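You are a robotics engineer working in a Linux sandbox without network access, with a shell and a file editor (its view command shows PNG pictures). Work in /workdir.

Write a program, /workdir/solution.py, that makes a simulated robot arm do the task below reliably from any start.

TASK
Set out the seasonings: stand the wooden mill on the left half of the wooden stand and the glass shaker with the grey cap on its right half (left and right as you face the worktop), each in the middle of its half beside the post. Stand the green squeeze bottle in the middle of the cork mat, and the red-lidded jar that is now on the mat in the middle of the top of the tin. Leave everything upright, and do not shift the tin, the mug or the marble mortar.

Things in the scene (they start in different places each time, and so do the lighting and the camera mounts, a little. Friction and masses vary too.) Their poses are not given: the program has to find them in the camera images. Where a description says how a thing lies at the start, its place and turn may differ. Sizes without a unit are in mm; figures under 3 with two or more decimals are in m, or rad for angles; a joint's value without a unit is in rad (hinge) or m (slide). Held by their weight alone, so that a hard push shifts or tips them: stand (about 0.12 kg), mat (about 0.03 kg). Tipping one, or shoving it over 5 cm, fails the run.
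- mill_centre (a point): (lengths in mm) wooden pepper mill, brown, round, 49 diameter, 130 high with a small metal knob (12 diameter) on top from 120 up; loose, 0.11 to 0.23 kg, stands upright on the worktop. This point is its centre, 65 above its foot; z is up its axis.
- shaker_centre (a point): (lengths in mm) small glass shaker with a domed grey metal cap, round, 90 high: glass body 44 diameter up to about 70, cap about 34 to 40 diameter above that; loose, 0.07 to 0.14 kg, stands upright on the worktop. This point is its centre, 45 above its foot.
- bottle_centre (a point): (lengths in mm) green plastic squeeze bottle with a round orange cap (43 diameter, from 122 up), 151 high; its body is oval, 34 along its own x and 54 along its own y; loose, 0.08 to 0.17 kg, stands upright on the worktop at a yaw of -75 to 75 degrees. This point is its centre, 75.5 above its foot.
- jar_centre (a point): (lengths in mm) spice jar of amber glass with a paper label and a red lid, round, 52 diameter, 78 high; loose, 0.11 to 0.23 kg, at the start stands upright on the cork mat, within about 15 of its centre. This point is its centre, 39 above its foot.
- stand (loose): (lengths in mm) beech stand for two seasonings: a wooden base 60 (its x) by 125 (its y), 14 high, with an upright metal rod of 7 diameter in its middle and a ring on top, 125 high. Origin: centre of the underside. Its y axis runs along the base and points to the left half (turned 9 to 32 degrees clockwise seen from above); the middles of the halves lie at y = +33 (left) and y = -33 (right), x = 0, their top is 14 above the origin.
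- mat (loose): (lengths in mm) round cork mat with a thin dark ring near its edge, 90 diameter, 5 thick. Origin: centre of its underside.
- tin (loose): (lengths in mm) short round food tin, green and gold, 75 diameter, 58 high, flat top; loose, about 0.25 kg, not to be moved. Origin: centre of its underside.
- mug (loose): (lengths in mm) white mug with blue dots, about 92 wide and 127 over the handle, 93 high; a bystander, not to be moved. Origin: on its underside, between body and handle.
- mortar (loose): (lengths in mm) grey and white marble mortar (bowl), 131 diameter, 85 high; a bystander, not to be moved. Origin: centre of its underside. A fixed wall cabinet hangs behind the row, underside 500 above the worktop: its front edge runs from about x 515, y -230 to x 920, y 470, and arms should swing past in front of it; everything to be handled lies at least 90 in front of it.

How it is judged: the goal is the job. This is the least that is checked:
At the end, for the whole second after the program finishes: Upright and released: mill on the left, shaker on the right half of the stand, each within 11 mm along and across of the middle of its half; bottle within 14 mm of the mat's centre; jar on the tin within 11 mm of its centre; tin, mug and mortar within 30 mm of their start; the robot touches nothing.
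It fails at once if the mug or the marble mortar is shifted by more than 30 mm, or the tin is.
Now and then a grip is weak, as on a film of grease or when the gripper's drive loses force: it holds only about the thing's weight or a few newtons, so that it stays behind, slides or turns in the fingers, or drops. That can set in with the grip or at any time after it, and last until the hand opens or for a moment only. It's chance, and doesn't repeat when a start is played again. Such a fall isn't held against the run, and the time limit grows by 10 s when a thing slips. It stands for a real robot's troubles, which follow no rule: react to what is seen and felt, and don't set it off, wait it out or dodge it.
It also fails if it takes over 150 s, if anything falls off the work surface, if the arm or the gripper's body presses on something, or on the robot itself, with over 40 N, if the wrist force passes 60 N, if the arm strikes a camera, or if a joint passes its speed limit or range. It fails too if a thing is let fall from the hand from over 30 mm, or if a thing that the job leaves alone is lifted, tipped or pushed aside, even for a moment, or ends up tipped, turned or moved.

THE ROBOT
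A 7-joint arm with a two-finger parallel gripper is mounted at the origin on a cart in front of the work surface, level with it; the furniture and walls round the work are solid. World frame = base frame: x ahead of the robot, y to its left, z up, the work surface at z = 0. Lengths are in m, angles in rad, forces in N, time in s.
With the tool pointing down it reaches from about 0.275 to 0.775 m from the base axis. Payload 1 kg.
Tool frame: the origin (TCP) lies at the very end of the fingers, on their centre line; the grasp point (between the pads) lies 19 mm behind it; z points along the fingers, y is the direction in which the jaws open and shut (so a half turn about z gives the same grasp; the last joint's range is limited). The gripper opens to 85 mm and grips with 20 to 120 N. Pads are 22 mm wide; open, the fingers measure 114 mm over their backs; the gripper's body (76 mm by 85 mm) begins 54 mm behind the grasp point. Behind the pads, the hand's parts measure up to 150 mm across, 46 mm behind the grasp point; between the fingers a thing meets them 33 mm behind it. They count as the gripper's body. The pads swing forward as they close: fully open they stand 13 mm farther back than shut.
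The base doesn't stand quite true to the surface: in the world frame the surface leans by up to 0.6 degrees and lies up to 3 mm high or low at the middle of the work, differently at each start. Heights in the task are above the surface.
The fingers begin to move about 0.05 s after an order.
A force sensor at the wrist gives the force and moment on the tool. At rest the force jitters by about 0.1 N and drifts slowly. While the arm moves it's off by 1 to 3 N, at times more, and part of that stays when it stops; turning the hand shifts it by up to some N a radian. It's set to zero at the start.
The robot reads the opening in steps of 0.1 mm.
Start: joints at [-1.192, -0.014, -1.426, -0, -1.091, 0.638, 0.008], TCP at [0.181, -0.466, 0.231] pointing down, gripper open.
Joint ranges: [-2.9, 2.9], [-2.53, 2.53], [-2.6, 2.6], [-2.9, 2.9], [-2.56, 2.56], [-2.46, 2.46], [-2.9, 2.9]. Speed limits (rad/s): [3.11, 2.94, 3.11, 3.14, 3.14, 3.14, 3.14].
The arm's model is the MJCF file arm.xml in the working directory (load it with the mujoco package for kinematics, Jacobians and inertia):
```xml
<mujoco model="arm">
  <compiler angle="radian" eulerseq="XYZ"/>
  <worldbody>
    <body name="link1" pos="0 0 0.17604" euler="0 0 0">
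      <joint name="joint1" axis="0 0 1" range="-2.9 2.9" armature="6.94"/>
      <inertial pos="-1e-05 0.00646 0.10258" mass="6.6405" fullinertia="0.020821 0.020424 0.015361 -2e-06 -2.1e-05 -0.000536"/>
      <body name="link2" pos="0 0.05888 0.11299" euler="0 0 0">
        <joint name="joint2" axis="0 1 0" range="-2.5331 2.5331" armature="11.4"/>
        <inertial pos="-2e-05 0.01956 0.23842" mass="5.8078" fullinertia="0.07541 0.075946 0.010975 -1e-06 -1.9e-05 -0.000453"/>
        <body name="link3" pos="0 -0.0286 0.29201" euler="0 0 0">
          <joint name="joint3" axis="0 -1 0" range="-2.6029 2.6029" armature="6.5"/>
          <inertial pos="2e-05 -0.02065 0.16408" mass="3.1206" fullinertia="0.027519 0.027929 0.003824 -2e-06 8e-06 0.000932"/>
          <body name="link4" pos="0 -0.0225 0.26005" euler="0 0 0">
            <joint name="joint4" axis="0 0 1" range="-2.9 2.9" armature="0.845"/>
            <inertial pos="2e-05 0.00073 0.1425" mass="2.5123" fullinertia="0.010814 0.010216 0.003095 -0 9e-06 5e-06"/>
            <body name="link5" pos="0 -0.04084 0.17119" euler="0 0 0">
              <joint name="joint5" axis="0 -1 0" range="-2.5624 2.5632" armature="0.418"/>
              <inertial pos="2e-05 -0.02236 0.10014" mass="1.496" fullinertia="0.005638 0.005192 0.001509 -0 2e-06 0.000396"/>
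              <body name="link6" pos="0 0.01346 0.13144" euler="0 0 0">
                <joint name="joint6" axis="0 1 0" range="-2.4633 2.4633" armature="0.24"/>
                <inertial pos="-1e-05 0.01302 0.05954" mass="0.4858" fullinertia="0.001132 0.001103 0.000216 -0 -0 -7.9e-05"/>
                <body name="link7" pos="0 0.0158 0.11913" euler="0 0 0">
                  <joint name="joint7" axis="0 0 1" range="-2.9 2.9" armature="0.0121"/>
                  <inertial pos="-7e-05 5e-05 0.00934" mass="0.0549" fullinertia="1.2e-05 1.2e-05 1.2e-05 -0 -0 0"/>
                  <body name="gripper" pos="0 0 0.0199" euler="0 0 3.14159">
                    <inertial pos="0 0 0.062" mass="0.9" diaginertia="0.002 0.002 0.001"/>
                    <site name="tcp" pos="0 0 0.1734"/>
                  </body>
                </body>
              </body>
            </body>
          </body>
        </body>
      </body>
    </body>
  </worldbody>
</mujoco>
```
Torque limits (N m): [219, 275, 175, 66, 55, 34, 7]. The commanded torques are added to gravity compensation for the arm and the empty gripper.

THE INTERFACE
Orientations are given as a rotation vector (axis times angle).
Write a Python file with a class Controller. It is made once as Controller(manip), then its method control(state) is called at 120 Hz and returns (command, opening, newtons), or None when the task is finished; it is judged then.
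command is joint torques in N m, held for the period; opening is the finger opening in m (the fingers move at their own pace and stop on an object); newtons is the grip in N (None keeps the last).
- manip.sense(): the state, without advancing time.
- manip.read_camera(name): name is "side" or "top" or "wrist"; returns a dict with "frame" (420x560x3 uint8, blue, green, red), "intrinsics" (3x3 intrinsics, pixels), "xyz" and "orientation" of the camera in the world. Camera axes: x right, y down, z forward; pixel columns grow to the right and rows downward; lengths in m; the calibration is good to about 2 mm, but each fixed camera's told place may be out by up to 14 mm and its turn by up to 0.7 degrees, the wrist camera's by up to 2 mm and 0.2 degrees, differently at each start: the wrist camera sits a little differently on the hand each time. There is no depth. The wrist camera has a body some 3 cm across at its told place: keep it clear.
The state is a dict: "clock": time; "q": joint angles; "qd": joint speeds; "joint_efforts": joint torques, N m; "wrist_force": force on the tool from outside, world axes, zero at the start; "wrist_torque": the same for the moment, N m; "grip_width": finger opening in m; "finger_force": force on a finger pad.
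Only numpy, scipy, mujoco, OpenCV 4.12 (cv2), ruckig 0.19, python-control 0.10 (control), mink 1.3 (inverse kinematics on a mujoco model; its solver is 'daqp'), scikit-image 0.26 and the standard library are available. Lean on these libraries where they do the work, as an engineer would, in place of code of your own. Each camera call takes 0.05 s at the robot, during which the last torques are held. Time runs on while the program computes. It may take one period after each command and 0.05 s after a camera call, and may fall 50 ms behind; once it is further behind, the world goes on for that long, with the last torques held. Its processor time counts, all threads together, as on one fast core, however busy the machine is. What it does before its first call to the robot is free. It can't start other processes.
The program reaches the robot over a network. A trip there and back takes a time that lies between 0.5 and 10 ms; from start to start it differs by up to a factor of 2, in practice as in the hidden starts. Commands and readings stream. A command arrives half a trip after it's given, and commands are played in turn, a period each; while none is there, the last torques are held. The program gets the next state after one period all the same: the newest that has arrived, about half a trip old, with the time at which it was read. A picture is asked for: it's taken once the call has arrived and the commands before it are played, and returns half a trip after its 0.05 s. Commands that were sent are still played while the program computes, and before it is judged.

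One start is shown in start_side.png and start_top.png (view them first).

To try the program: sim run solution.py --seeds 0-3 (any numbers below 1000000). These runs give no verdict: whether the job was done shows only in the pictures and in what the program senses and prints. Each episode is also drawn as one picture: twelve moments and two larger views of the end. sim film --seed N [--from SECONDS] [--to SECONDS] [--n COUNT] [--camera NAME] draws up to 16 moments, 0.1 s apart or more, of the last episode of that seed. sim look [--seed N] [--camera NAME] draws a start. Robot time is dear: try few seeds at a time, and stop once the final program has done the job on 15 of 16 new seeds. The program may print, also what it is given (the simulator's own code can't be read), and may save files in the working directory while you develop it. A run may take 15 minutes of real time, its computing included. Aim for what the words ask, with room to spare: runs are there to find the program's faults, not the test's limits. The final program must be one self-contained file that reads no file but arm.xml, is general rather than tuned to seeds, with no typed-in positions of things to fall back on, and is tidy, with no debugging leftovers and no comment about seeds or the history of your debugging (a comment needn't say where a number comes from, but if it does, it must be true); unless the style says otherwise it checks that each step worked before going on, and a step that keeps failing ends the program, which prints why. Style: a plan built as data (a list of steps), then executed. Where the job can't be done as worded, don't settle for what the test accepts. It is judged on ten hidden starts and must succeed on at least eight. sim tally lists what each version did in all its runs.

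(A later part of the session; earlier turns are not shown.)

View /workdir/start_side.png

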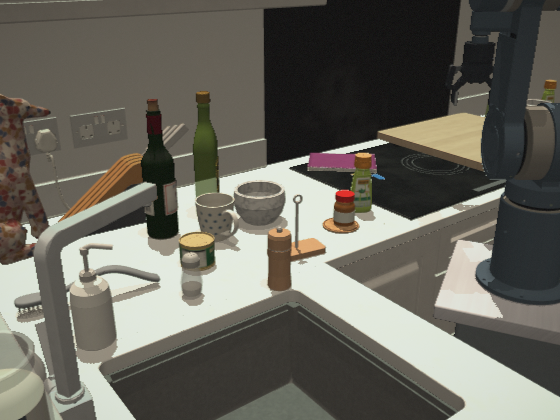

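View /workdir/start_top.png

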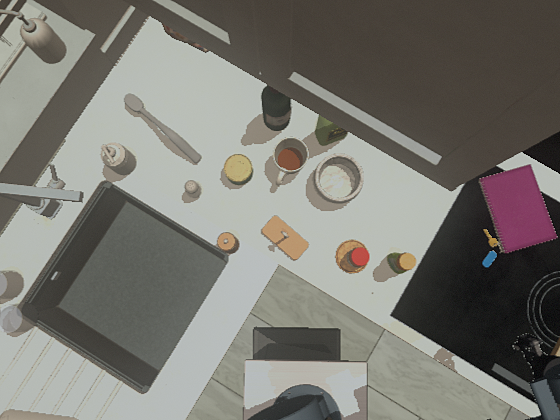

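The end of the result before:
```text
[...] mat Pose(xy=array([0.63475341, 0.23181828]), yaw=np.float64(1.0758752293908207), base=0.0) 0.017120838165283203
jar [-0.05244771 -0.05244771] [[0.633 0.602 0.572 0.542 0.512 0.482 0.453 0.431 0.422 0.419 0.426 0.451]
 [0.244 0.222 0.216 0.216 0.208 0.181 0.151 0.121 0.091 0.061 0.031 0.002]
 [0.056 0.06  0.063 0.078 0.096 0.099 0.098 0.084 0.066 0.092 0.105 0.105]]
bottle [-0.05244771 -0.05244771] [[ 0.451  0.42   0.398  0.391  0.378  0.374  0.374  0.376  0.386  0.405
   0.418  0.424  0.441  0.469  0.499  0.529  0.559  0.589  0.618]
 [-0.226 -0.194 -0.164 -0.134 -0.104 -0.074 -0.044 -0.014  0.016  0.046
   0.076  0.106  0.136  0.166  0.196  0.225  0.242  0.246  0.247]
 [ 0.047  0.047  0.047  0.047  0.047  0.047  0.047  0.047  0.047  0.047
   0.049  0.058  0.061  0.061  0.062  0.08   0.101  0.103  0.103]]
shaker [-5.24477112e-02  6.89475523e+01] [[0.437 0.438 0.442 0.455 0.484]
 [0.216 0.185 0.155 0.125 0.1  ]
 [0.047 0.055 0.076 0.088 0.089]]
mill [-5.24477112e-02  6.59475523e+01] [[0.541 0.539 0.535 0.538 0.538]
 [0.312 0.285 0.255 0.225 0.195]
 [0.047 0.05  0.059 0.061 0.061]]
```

```bash
cd /workdir; cat > dev/scenes.py <<'E'
import sys,pickle,time;sys.path.insert(0,'.')
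from solution import *
import matplotlib.pyplot as P
shot=pickle.load(open('data/probe0.pkl','rb'))['top'];ref=cv2.imread('data/top/1.png',0)
S=[]
P.figure(figsize=(13,9))
for s in range(1,61):
    f=cv2.imread(f'data/top/{s}.png');g=cv2.cvtColor(f,6)
    m=cv2.matchTemplate(g,ref[250:330,170:330],cv2.TM_CCOEFF_NORMED);l=cv2.minMaxLoc(m)[3]
    Wm=np.float32([[1,0,l[0]-170],[0,1,l[1]-250]]);mask=np.zeros_like(g);mask[280:340,60:480]=255;mask[180:340,30:170]=255;mask[150:340,450:520]=255
    ed=lambda g:cv2.GaussianBlur(cv2.Canny(g,40,100).astype('f'),(0,0),2)
    try:Wm=cv2.findTransformECC(ed(ref),ed(g),Wm,cv2.MOTION_AFFINE,(3,50,1e-4),mask)[1]
    except Exception as e:print('ecc',s)
    f=cv2.warpAffine(f,Wm,(560,420),flags=cv2.WARP_INVERSE_MAP|1)
    v=View(dict(shot,frame=f,xyz=shot['xyz']+[.01,-.016,0]));sc={}
    for n in SHAPES: sc[n]=candidates(v,n,sc,3)[0]
    sc['jar']=replace(sc['jar'],base=.005)
    S.append(sc)
for n in SHAPES:P.plot([-s[n].xy[1] for s in S],[s[n].xy[0] for s in S],'o',label=n);print(n,min(depth(s[n].xy) for s in S),max(depth(s[n].xy) for s in S))
print(np.degrees([min(s['stand'].yaw for s in S),max(s['stand'].yaw for s in S)]))
P.plot(-CABINET[:,1],CABINET[:,0]);P.legend();P.axis('equal');P.grid();P.savefig('m.png');pickle.dump(S,open('data/scenes.pkl','wb'))
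E
python dev/scenes.py
```

View /workdir/m.png

View /workdir/pics/film_2_1.png

```text
jar 0.07405995080906777 0.20159511697060695
mat 0.07743566346779379 0.1951280923533406
tin 0.07843724854236085 0.19506626611416972
stand 0.08390268808506013 0.21736080795916243
mortar -0.04430020145952367 0.028296168574837025
mug -0.010085560702399429 0.052940107508320455
mill 0.07491315290962491 0.2964612983542919
bottle 0.04066141640899825 0.2929124722258877
shaker 0.04576826376450684 0.2927269935083752
[41.94755229 65.94755229]
```

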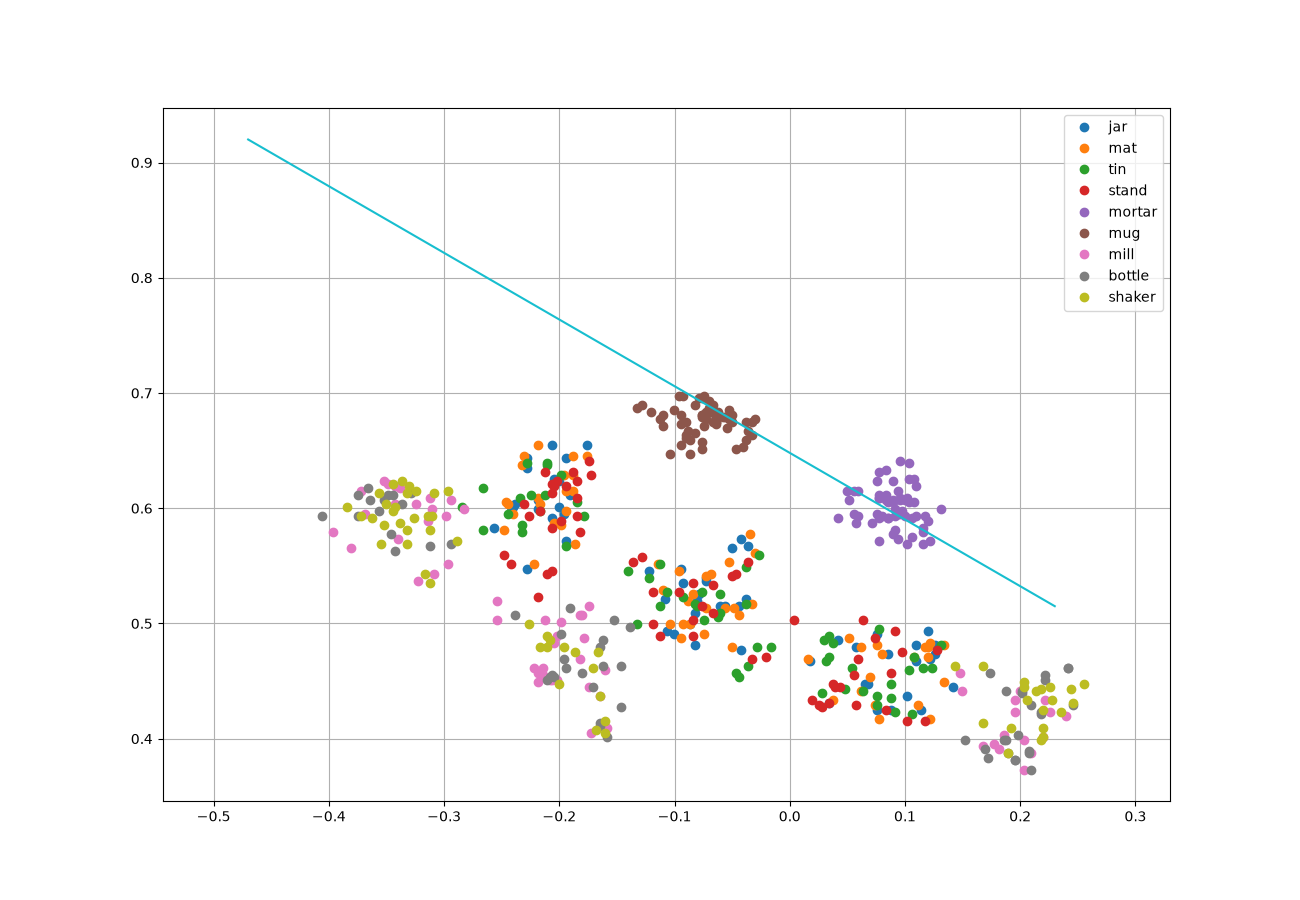

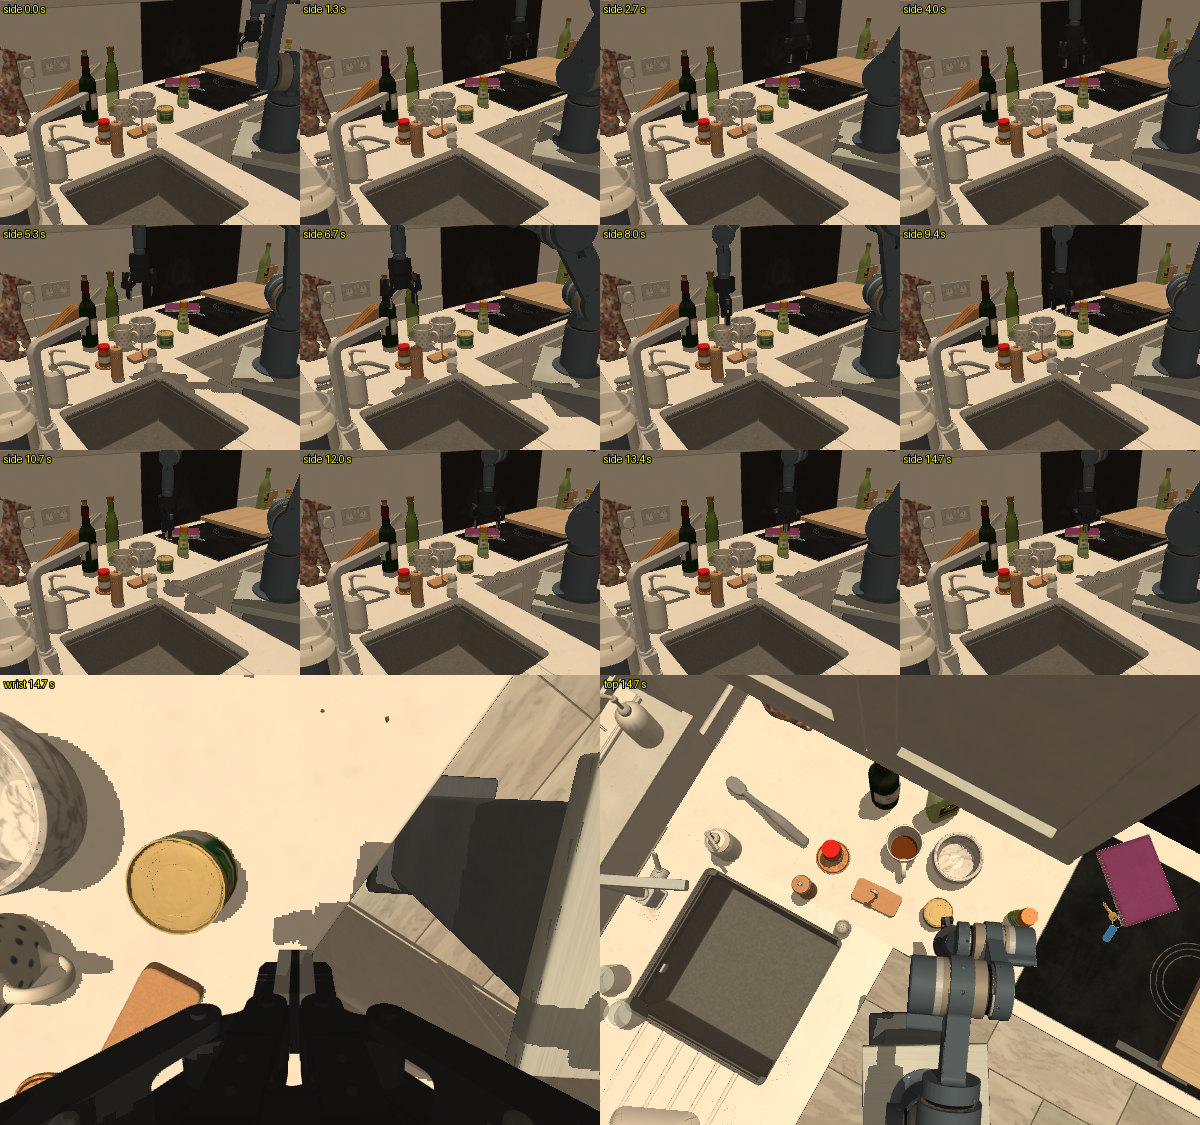

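```bash
cd /workdir; cat > dev/ov.py <<'E'
import sys,pickle;sys.path.insert(0,'.')
from solution import *
pics,log=pickle.load(open('data/s_350447.pkl','rb'));q=np.array(log)[-1,15:22]
im=cv2.imread('pics/film_2_1.png');print(im.shape);im=cv2.resize(im[-450:,600:],(560,420),interpolation=cv2.INTER_AREA)
v=View(dict(pics[0],frame=im,xyz=pics[0]['xyz']+[.01,-.016,0]));v.image=im.astype('f')
M=mujoco.MjModel.from_xml_path('arm.xml');d=mujoco.MjData(M);d.qpos[:]=q;mujoco.mj_kinematics(M,d)
print(q,d.xpos,d.site_xpos)
out=[]
for b in(6,5):
    c=d.xpos[b];r=unit(q[0]);l=unit(q[0]+np.pi/2);G=grid(np.zeros(2),.18,.0005)
    o=v.plan(c[:2]-G[...,:1]*r-G[...,1:]*l,c[2]).astype('u1')
    for k in range(0,721,40):cv2.line(o,(k,0),(k,720),(255,0,0) if k!=360 else (0,0,255));cv2.line(o,(0,k),(720,k),(255,0,0) if k!=360 else (0,0,255))
    out.append(o)
cv2.imwrite('m.png',np.hstack(out))
cv2.imwrite('m2.png',cv2.resize(cv2.imread('pics/look_2.png')[0:130,420:560],None,fx=6,fy=6,interpolation=2))
E
python dev/ov.py
```

View /workdir/m.png

```text
(1125, 1200, 3)
[-1.00499776e-01 -3.79777320e-01 -1.83294912e+00  7.10757260e-05
 -1.08774431e+00  6.00702169e-01  1.41069349e+00] [[ 0.          0.          0.        ]
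 [ 0.          0.          0.17604   ]
 [ 0.00590747  0.0585829   0.28903   ]
 [-0.10466786  0.04098822  0.56023347]
 [ 0.1500247  -0.00730896  0.59075124]
 [ 0.31507682 -0.06499985  0.6108381 ]
 [ 0.39034311 -0.05905309  0.50240718]
 [ 0.39192601 -0.04332413  0.38327829]
 [ 0.39192564 -0.04332268  0.36337829]] [[ 0.39192245 -0.04331006  0.18997829]]
```

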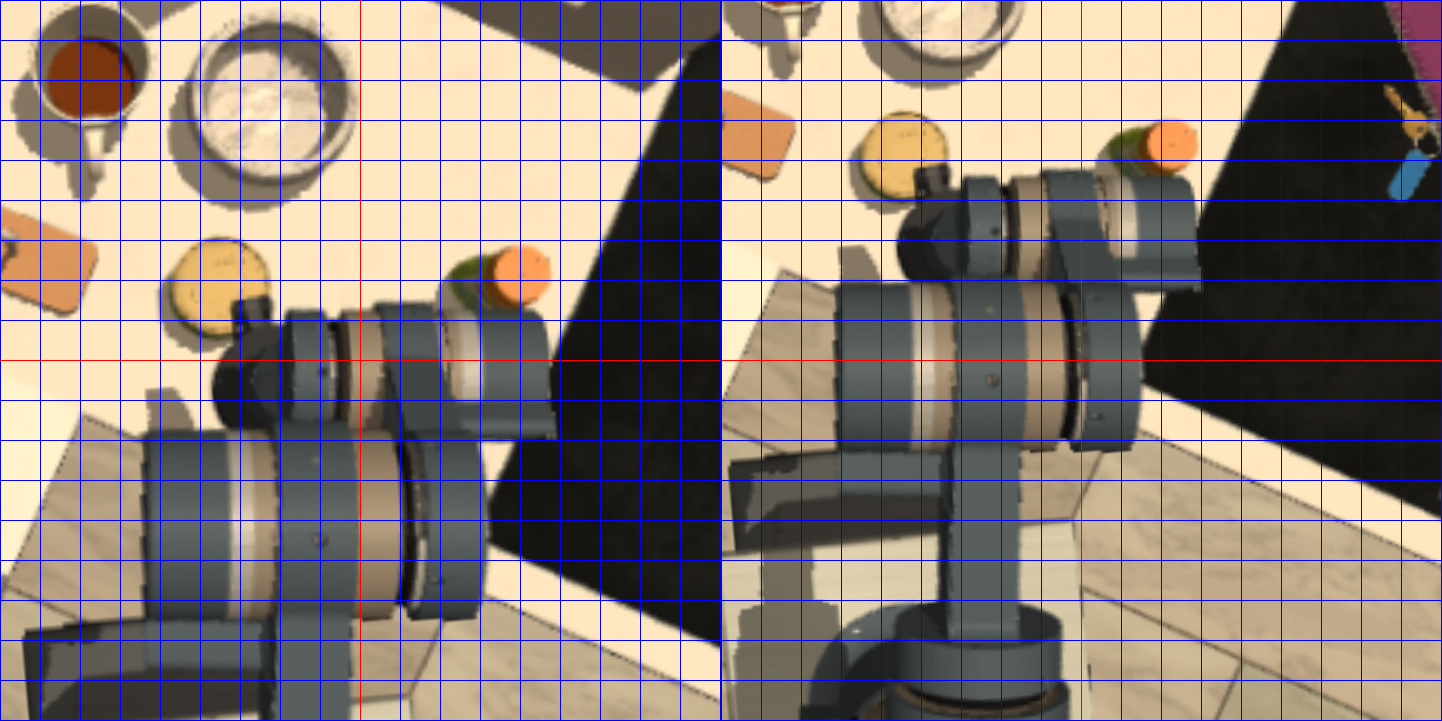

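```bash
cd /workdir; python - <<'E'
s=open('solution.py').read()
def rep(a,b):
    global s
    assert s.count(a)==1,a
    s=s.replace(a,b)
rep('(0.04, 0.37)','(0.0, 0.37)')
rep('''        if {name, other} != {"jar", "mat"}:
            apart = 0.8 * (shape.face[1] + SHAPES[other].face[1]) + 0.01
            allowed &= np.linalg.norm(points - pose.xy, axis=-1) > apart
''','''        apart = 0.8 * (shape.face[1] + SHAPES[other].face[1]) + 0.01
        allowed &= np.linalg.norm(points - pose.xy, axis=-1) > apart
''')
rep('''        for name in SHAPES:
            options''','''        for name in ("jar", "tin", "stand", "mortar", "mug", "mill", "bottle", "shaker"):
            options''')
rep('set(SHAPES) - {*BYSTANDERS, "mat"}','set(rough) - set(BYSTANDERS)')
rep('''        for name in (*BYSTANDERS, "mat"):
            self.scene[name] = replace(rough[name], xy=rough[name].xy + np.median(shifts, 0))
''','''        for name in BYSTANDERS:
            self.scene[name] = replace(rough[name], xy=rough[name].xy + np.median(shifts, 0))
        self.scene["mat"] = Pose(self.scene["jar"].xy)  # measured once the jar is off it
''')
rep('''    cost += 100 * (depth(pose.xy - CAMERA_OFFSET * x_axes) < min(0.09, depth(pose.xy)))
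''','')
rep('np.arange(-108, 109, 3)','np.arange(-102, 103, 3)')
rep('''def choose_yaw(''','''def lean_needed(xy):
    """How far the raised hand must lean towards the base for the wrist to miss the cabinet."""
    angle = np.arctan2(xy[..., 1], xy[..., 0]) - heading(-FORWARD)
    room = depth(xy) - WRIST_RADIUS * np.cos(angle) - WRIST_SIDE * np.sin(angle).clip(0)
    return ((0.02 - room) / (WRIST_HEIGHT * np.cos(angle).clip(0.5))).clip(0, 0.3)


def lean(pose):
    """The hand's lean at a pose: none while the wrist is below the cabinet."""
    return lean_needed(pose[:2]) * (1 - np.cos(np.pi * ramp(pose[2], UNDER_CABINET, 0.175))) / 2


def choose_yaw(''')
rep('''    height = np.full(points.shape[:-1], CARRY_HEIGHT)
    uneven''','''    ceiling = np.where(lean_needed(points) > 0, UNDER_CABINET - shape.grip_z, np.inf)
    height = np.minimum(CARRY_HEIGHT, ceiling)
    uneven''')
rep('''        height = np.maximum(height, over * (top + (CARRY_HEIGHT if top < 0.06 else 0.025)))
''','''        roomy = np.minimum(top + CARRY_HEIGHT * (top < 0.06), ceiling)
        height = np.maximum(height, over * np.maximum(roomy, top + 0.02))
''')
rep('60 * (height - CARRY_HEIGHT) + 100 * (depth(points) < 0.085)','60 * np.abs(height - CARRY_HEIGHT) + 100 * lean_needed(points)')
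rep('''        rotation = mink.SO3.from_z_radians(pose[3]) @ mink.SO3.from_x_radians(np.pi)
''','''        tilt = mink.SO3.exp(np.r_[-lean(pose) * unit(heading(pose) + np.pi / 2), 0])
        rotation = tilt @ mink.SO3.from_z_radians(pose[3]) @ mink.SO3.from_x_radians(np.pi)
''')
rep('''        self.configuration.update(self.reference[0])
        tool = self.configuration.get_transform_frame_to_world("tcp", "site")
        yaw = heading(tool.rotation().as_matrix()[:2, 0])
        azimuth = heading(tool.translation()[:2])
        return np.r_[tool.translation(), azimuth + (yaw - azimuth + np.pi) % (2 * np.pi) - np.pi]
''','''        q = self.reference[0]
        self.configuration.update(q)
        tool = self.configuration.get_transform_frame_to_world("tcp", "site")
        w, x, y, _ = tool.rotation().wxyz
        return np.r_[tool.translation(), q[0] + (2 * np.arctan2(y, x) - q[0] + np.pi) % (2 * np.pi) - np.pi]
'''.replace('w, x','_, x'))
rep('''[min(speed, 2.0 / np.abs(path(knots, 1)).max())]''','''[min(speed, 2.0 / np.abs(path(knots, 1)).max(),
                                    np.sqrt(8.0 / (np.abs(path(knots, 2)).max() + 1e-6)))]''')
rep('''HOVER = ''','''WRIST_HEIGHT, WRIST_RADIUS, WRIST_SIDE = 0.312, 0.032, 0.112  # joint 6's housing, from the finger tips
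UNDER_CABINET = 0.14  # with the finger tips below this, that housing passes under the cabinet
HOVER = ''')
open('solution.py','w').write(s)
E
cat > dev/kin.py <<'E'
import sys,pickle;sys.path.insert(0,'.')
from solution import *
# kinematic dry run of all moves on the surveyed layouts
S=pickle.load(open('data/scenes.pkl','rb'))
M=mujoco.MjModel.from_xml_path('arm.xml');d=mujoco.MjData(M)
import matplotlib.pyplot as P
f,ax=P.subplots(5,4,figsize=(20,14));ax=ax.ravel()
for k,sc in enumerate(S):
    sc=dict(sc);arm=Arm();t=0;q0=np.array([-1.192,-0.014,-1.426,0,-1.091,.638,.008]);arm.update(dict(q=q0,clock=0));Q=[]
    def go(p,v):
        for _ in arm.follow(p,v):
            arm.state['clock']+=1/30;Q.append(np.r_[arm.reference])
    hs=[];room=[]
    if k<20:
        for c,r,top in obstacles(sc,''):ax[k].add_patch(P.Circle((-c[1],c[0]),r,alpha=.3))
        ax[k].axis('equal');e=CABINET+.275*FORWARD;ax[k].plot(-e[:,1],e[:,0],'k')
    for st in build_plan(sc)[:4]:
        n=st.thing;py=choose_yaw(sc,n,sc[n],heading(-FORWARD));p,a=goal(sc,n);qy=choose_yaw(sc,n,p,py);py=choose_yaw(sc,n,sc[n],qy);g=SHAPES[n].grip_z
        for pose,yaw in((sc[n],py),(p,qy)):
            m=1
            for centre,radius,top in obstacles(sc,n):
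                if radius in(HANDLE_REACH,RING_RADIUS):continue
                for start,width,span in hand_boxes(SHAPES[n].grip_width+PLAY):
                    if top+.006>pose.base+g+start:
                        x,y=abs(unit(yaw)@(centre-pose.xy)),abs(unit(yaw+np.pi/2)@(centre-pose.xy));m=min(m,np.hypot(max(0,x-width),max(0,y-span))-radius)
            room.append(m)
        go(np.r_[sc[PLACES[n][0]].xy-.071*unit(qy),HOVER,qy],FAST);go(np.r_[sc[n].xy-.071*unit(py),HOVER,py],FAST);go(np.r_[sc[n].xy,HOVER,py],FAST);go(np.r_[sc[n].xy,g,py],BRISK)
        path=route(sc,n,sc[n].xy,a)[0];hs.append(path[:,2].max())
        if k<20:ax[k].scatter(-path[:,1],path[:,0],c=path[:,2],vmin=.04,vmax=.15,s=8,cmap='jet')
        path=path+[0,0,g];go(np.r_[path[0],py],.18);go(np.c_[path,np.linspace(py,qy,len(path))],CARRY_SPEED);go(np.r_[a,g+p.base,qy],BRISK);go(np.r_[p.xy,HOVER,qy],BRISK);sc[n]=p
    Q=np.array(Q);m=1
    for q in Q[:,:7]:
        d.qpos[:]=q;mujoco.mj_kinematics(M,d);c=d.xpos[6]-.096*d.xmat[6].reshape(3,3)[:,1];a=np.linspace(0,6.28,36)[:,None];R=d.xmat[6].reshape(3,3)
        p=c+.032*(np.cos(a)*R[:,0]+np.sin(a)*R[:,2]);m=min(m,np.maximum(depth(p[:,:2]),.5-p[:,2]).min())
    print(k+1,'t %.0f cab %.3f room %.3f'%(arm.state['clock'],m,min(room)),np.round(hs,2),'q',np.abs(Q[:,[2,4,5,6]]).max(0).round(1),'qd %.1f qdd %.1f'%(abs(Q[:,7:14]).max(),abs(Q[:,14:17]).max()))
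P.tight_layout();P.savefig('m.png')
E
python dev/kin.py
```

View /workdir/m.png

```text
1 t 42 cab 0.015 room 0.036 [0.09 0.11 0.06 0.05] q [1.9 1.1 0.7 2.6] qd 2.0 qdd 6.8
2 t 40 cab 0.014 room 0.026 [0.11 0.05 0.09 0.06] q [2.  1.2 0.8 1.6] qd 2.0 qdd 7.3
3 t 40 cab 0.019 room 0.022 [0.09 0.11 0.05 0.06] q [2.  1.1 0.8 1.6] qd 2.0 qdd 4.9
4 t 39 cab 0.032 room 0.025 [0.11 0.05 0.09 0.06] q [2.2 1.2 0.8 1.7] qd 1.3 qdd 5.3
5 t 41 cab 0.017 room 0.037 [0.11 0.09 0.06 0.05] q [2.1 1.1 0.7 1.1] qd 2.0 qdd 8.0
6 t 36 cab 0.026 room 0.037 [0.11 0.05 0.09 0.06] q [2.1 1.1 0.8 1.4] qd 1.9 qdd 5.0
7 t 34 cab 0.016 room 0.018 [0.09 0.06 0.11 0.05] q [1.8 1.1 0.7 1.2] qd 1.3 qdd 6.6
8 t 39 cab 0.047 room 0.021 [0.09 0.06 0.11 0.05] q [2.  1.1 0.7 2.6] qd 2.0 qdd 4.8
9 t 37 cab 0.029 room 0.025 [0.09 0.11 0.05 0.06] q [2.1 1.1 0.8 2.5] qd 1.6 qdd 3.3
10 t 40 cab 0.039 room 0.026 [0.09 0.06 0.11 0.05] q [2.1 1.1 0.7 1.8] qd 2.0 qdd 4.3
11 t 36 cab 0.031 room 0.026 [0.11 0.05 0.09 0.06] q [2.  1.1 0.7 1.3] qd 1.8 qdd 6.2
12 t 36 cab 0.018 room 0.024 [0.11 0.05 0.09 0.06] q [2.  1.2 0.8 2.3] qd 2.0 qdd 5.2
13 t 33 cab 0.027 room 0.015 [0.09 0.06 0.11 0.05] q [2.  1.1 0.7 1.3] qd 2.0 qdd 3.9
14 t 37 cab 0.022 room 0.024 [0.11 0.09 0.06 0.05] q [2.  1.1 0.8 2.4] qd 2.0 qdd 3.6
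15 t 37 cab 0.019 room 0.016 [0.09 0.06 0.11 0.05] q [2.  1.1 0.7 0.7] qd 1.3 qdd 7.7
16 t 37 cab 0.044 room 0.025 [0.11 0.05 0.09 0.06] q [2.1 1.2 0.7 1.4] qd 1.9 qdd 4.9
17 t 36 cab 0.042 room 0.015 [0.09 0.06 0.11 0.05] q [2.  1.1 0.7 1.2] qd 1.3 qdd 4.7
18 t 43 cab 0.009 room 0.032 [0.09 0.11 0.1  0.15] q [2.2 1.2 0.8 1.3] qd 1.7 qdd 7.6
19 t 43 cab 0.017 room 0.024 [0.12 0.05 0.09 0.1 ] q [2.  1.1 0.7 1.5] qd 2.0 qdd 8.0
20 t 39 cab 0.010 room 0.023 [0.1  0.06 0.11 0.05] q [2.  1.1 0.7 2.6] qd 2.0 qdd 7.9
21 t 36 cab 0.032 room 0.026 [0.11 0.05 0.09 0.06] q [2.1 1.2 0.7 1.4] qd 1.9 qdd 4.4
22 t 38 cab 0.025 room 0.024 [0.12 0.05 0.09 0.06] q [2.1 1.1 0.7 1.6] qd 2.0 qdd 4.1
23 t 40 cab 0.016 room 0.025 [0.09 0.11 0.05 0.06] q [2.  1.1 0.7 1.5] qd 1.4 qdd 6.7
24 t 40 cab 0.016 room 0.025 [0.09 0.06 0.11 0.05] q [1.9 1.1 0.9 2.5] qd 2.0 qdd 8.5
25 t 34 cab 0.027 room 0.025 [0.09 0.06 0.11 0.05] q [2.  1.1 0.7 1.6] qd 2.0 qdd 3.2
26 t 44 cab 0.015 room 0.027 [0.11 0.09 0.1  0.1 ] q [2.  1.2 0.9 2.5] qd 1.5 qdd 7.9
27 t 38 cab 0.016 room 0.024 [0.11 0.05 0.09 0.06] q [2.1 1.1 0.7 1.3] qd 1.1 qdd 7.2
28 t 41 cab 0.009 room 0.021 [0.09 0.06 0.11 0.05] q [2.  1.1 0.7 2.3] qd 2.0 qdd 7.9
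29 t 33 cab 0.019 room 0.027 [0.09 0.11 0.05 0.06] q [1.8 1.1 0.7 1.1] qd 1.7 qdd 4.5
30 t 43 cab 0.035 room 0.018 [0.09 0.06 0.11 0.05] q [2.2 1.1 0.8 2.3] qd 2.0 qdd 5.0
31 t 40 cab 0.007 room 0.026 [0.11 0.05 0.09 0.06] q [1.9 1.1 0.7 1.7] qd 1.8 qdd 8.0
32 t 34 cab 0.028 room 0.032 [0.11 0.05 0.09 0.06] q [2.1 1.1 0.7 1.4] qd 1.9 qdd 5.0
33 t 44 cab 0.044 room 0.012 [0.09 0.06 0.11 0.05] q [2.2 1.1 0.8 2.3] qd 2.0 qdd 5.2
34 t 39 cab 0.035 room 0.015 [0.11 0.09 0.05 0.06] q [2.1 1.2 0.8 1.5] qd 2.0 qdd 5.4
35 t 43 cab 0.019 room -0.023 [0.17 0.11 0.05 0.06] q [2.  1.1 0.8 2. ] qd 1.8 qdd 7.5
36 t 43 cab 0.035 room 0.024 [0.09 0.11 0.1  0.05] q [2.1 1.1 0.8 1.5] qd 1.5 qdd 5.1
37 t 39 cab 0.014 room 0.017 [0.09 0.11 0.05 0.06] q [1.9 1.1 0.8 2.6] qd 1.7 qdd 7.2
38 t 40 cab 0.014 room 0.027 [0.09 0.11 0.05 0.06] q [2.1 1.1 0.7 2.3] qd 2.0 qdd 7.7
39 t 37 cab 0.040 room 0.028 [0.09 0.06 0.11 0.05] q [2.  1.1 0.8 0.8] qd 1.9 qdd 5.1
40 t 38 cab 0.018 room 0.024 [0.09 0.11 0.05 0.06] q [2.1 1.1 0.7 1.2] qd 1.9 qdd 7.8
41 t 39 cab 0.028 room 0.023 [0.09 0.06 0.11 0.05] q [2.1 1.1 0.9 2.6] qd 1.6 qdd 6.7
42 t 40 cab 0.060 room 0.015 [0.09 0.11 0.06 0.05] q [2.2 1.2 0.8 2.5] qd 2.0 qdd 5.1
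43 t 39 cab 0.016 room 0.027 [0.09 0.11 0.05 0.06] q [2.1 1.1 0.8 2.6] qd 2.0 qdd 8.0
44 t 40 cab 0.027 room 0.024 [0.11 0.05 0.09 0.06] q [2.  1.2 0.8 2.3] qd 2.0 qdd 4.2
45 t 37 cab 0.017 room 0.025 [0.11 0.05 0.09 0.06] q [2.  1.1 0.8 2.3] qd 1.4 qdd 7.9
46 t 41 cab 0.019 room 0.021 [0.11 0.05 0.1  0.1 ] q [2.1 1.2 0.7 1.6] qd 2.0 qdd 6.4
47 t 42 cab 0.011 room 0.023 [0.09 0.11 0.05 0.06] q [2.1 1.1 0.7 1.5] qd 2.0 qdd 7.8
48 t 38 cab 0.014 room 0.016 [0.15 0.06 0.11 0.05] q [2.  1.2 0.7 2.5] qd 2.0 qdd 7.9
49 t 43 cab 0.019 room 0.027 [0.09 0.11 0.05 0.06] q [2.1 1.1 0.7 1.6] qd 1.4 qdd 4.5
50 t 45 cab 0.018 room 0.027 [0.1  0.06 0.11 0.05] q [2.1 1.1 1.  2.6] qd 2.0 qdd 7.9
51 t 41 cab 0.006 room 0.025 [0.11 0.09 0.06 0.05] q [1.9 1.1 0.8 2.2] qd 2.0 qdd 8.0
52 t 45 cab 0.016 room 0.022 [0.09 0.06 0.11 0.05] q [2.  1.1 0.7 2. ] qd 2.0 qdd 7.6
53 t 37 cab 0.042 room 0.018 [0.11 0.09 0.05 0.06] q [2.  1.1 0.7 2.5] qd 2.0 qdd 4.2
54 t 41 cab 0.026 room 0.033 [0.13 0.09 0.05 0.06] q [2.2 1.2 0.7 1.5] qd 2.0 qdd 5.1
55 t 39 cab 0.019 room 0.023 [0.09 0.1  0.11 0.05] q [2.  1.1 0.7 1.2] qd 2.0 qdd 3.8
56 t 33 cab 0.020 room 0.026 [0.09 0.06 0.11 0.05] q [1.9 1.1 0.8 2.5] qd 1.5 qdd 3.5
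57 t 39 cab 0.016 room 0.011 [0.11 0.05 0.09 0.06] q [2.1 1.1 0.8 2.1] qd 2.0 qdd 7.9
58 t 34 cab 0.015 room 0.021 [0.15 0.11 0.05 0.06] q [1.9 1.2 0.7 0.9] qd 1.7 qdd 7.5
59 t 41 cab 0.018 room 0.024 [0.1  0.06 0.11 0.05] q [2.1 1.1 0.9 2.6] qd 2.0 qdd 6.3
60 t 45 cab 0.035 room 0.025 [0.09 0.11 0.06 0.05] q [2.  1.1 0.8 2.4] qd 2.0 qdd 4.0
```

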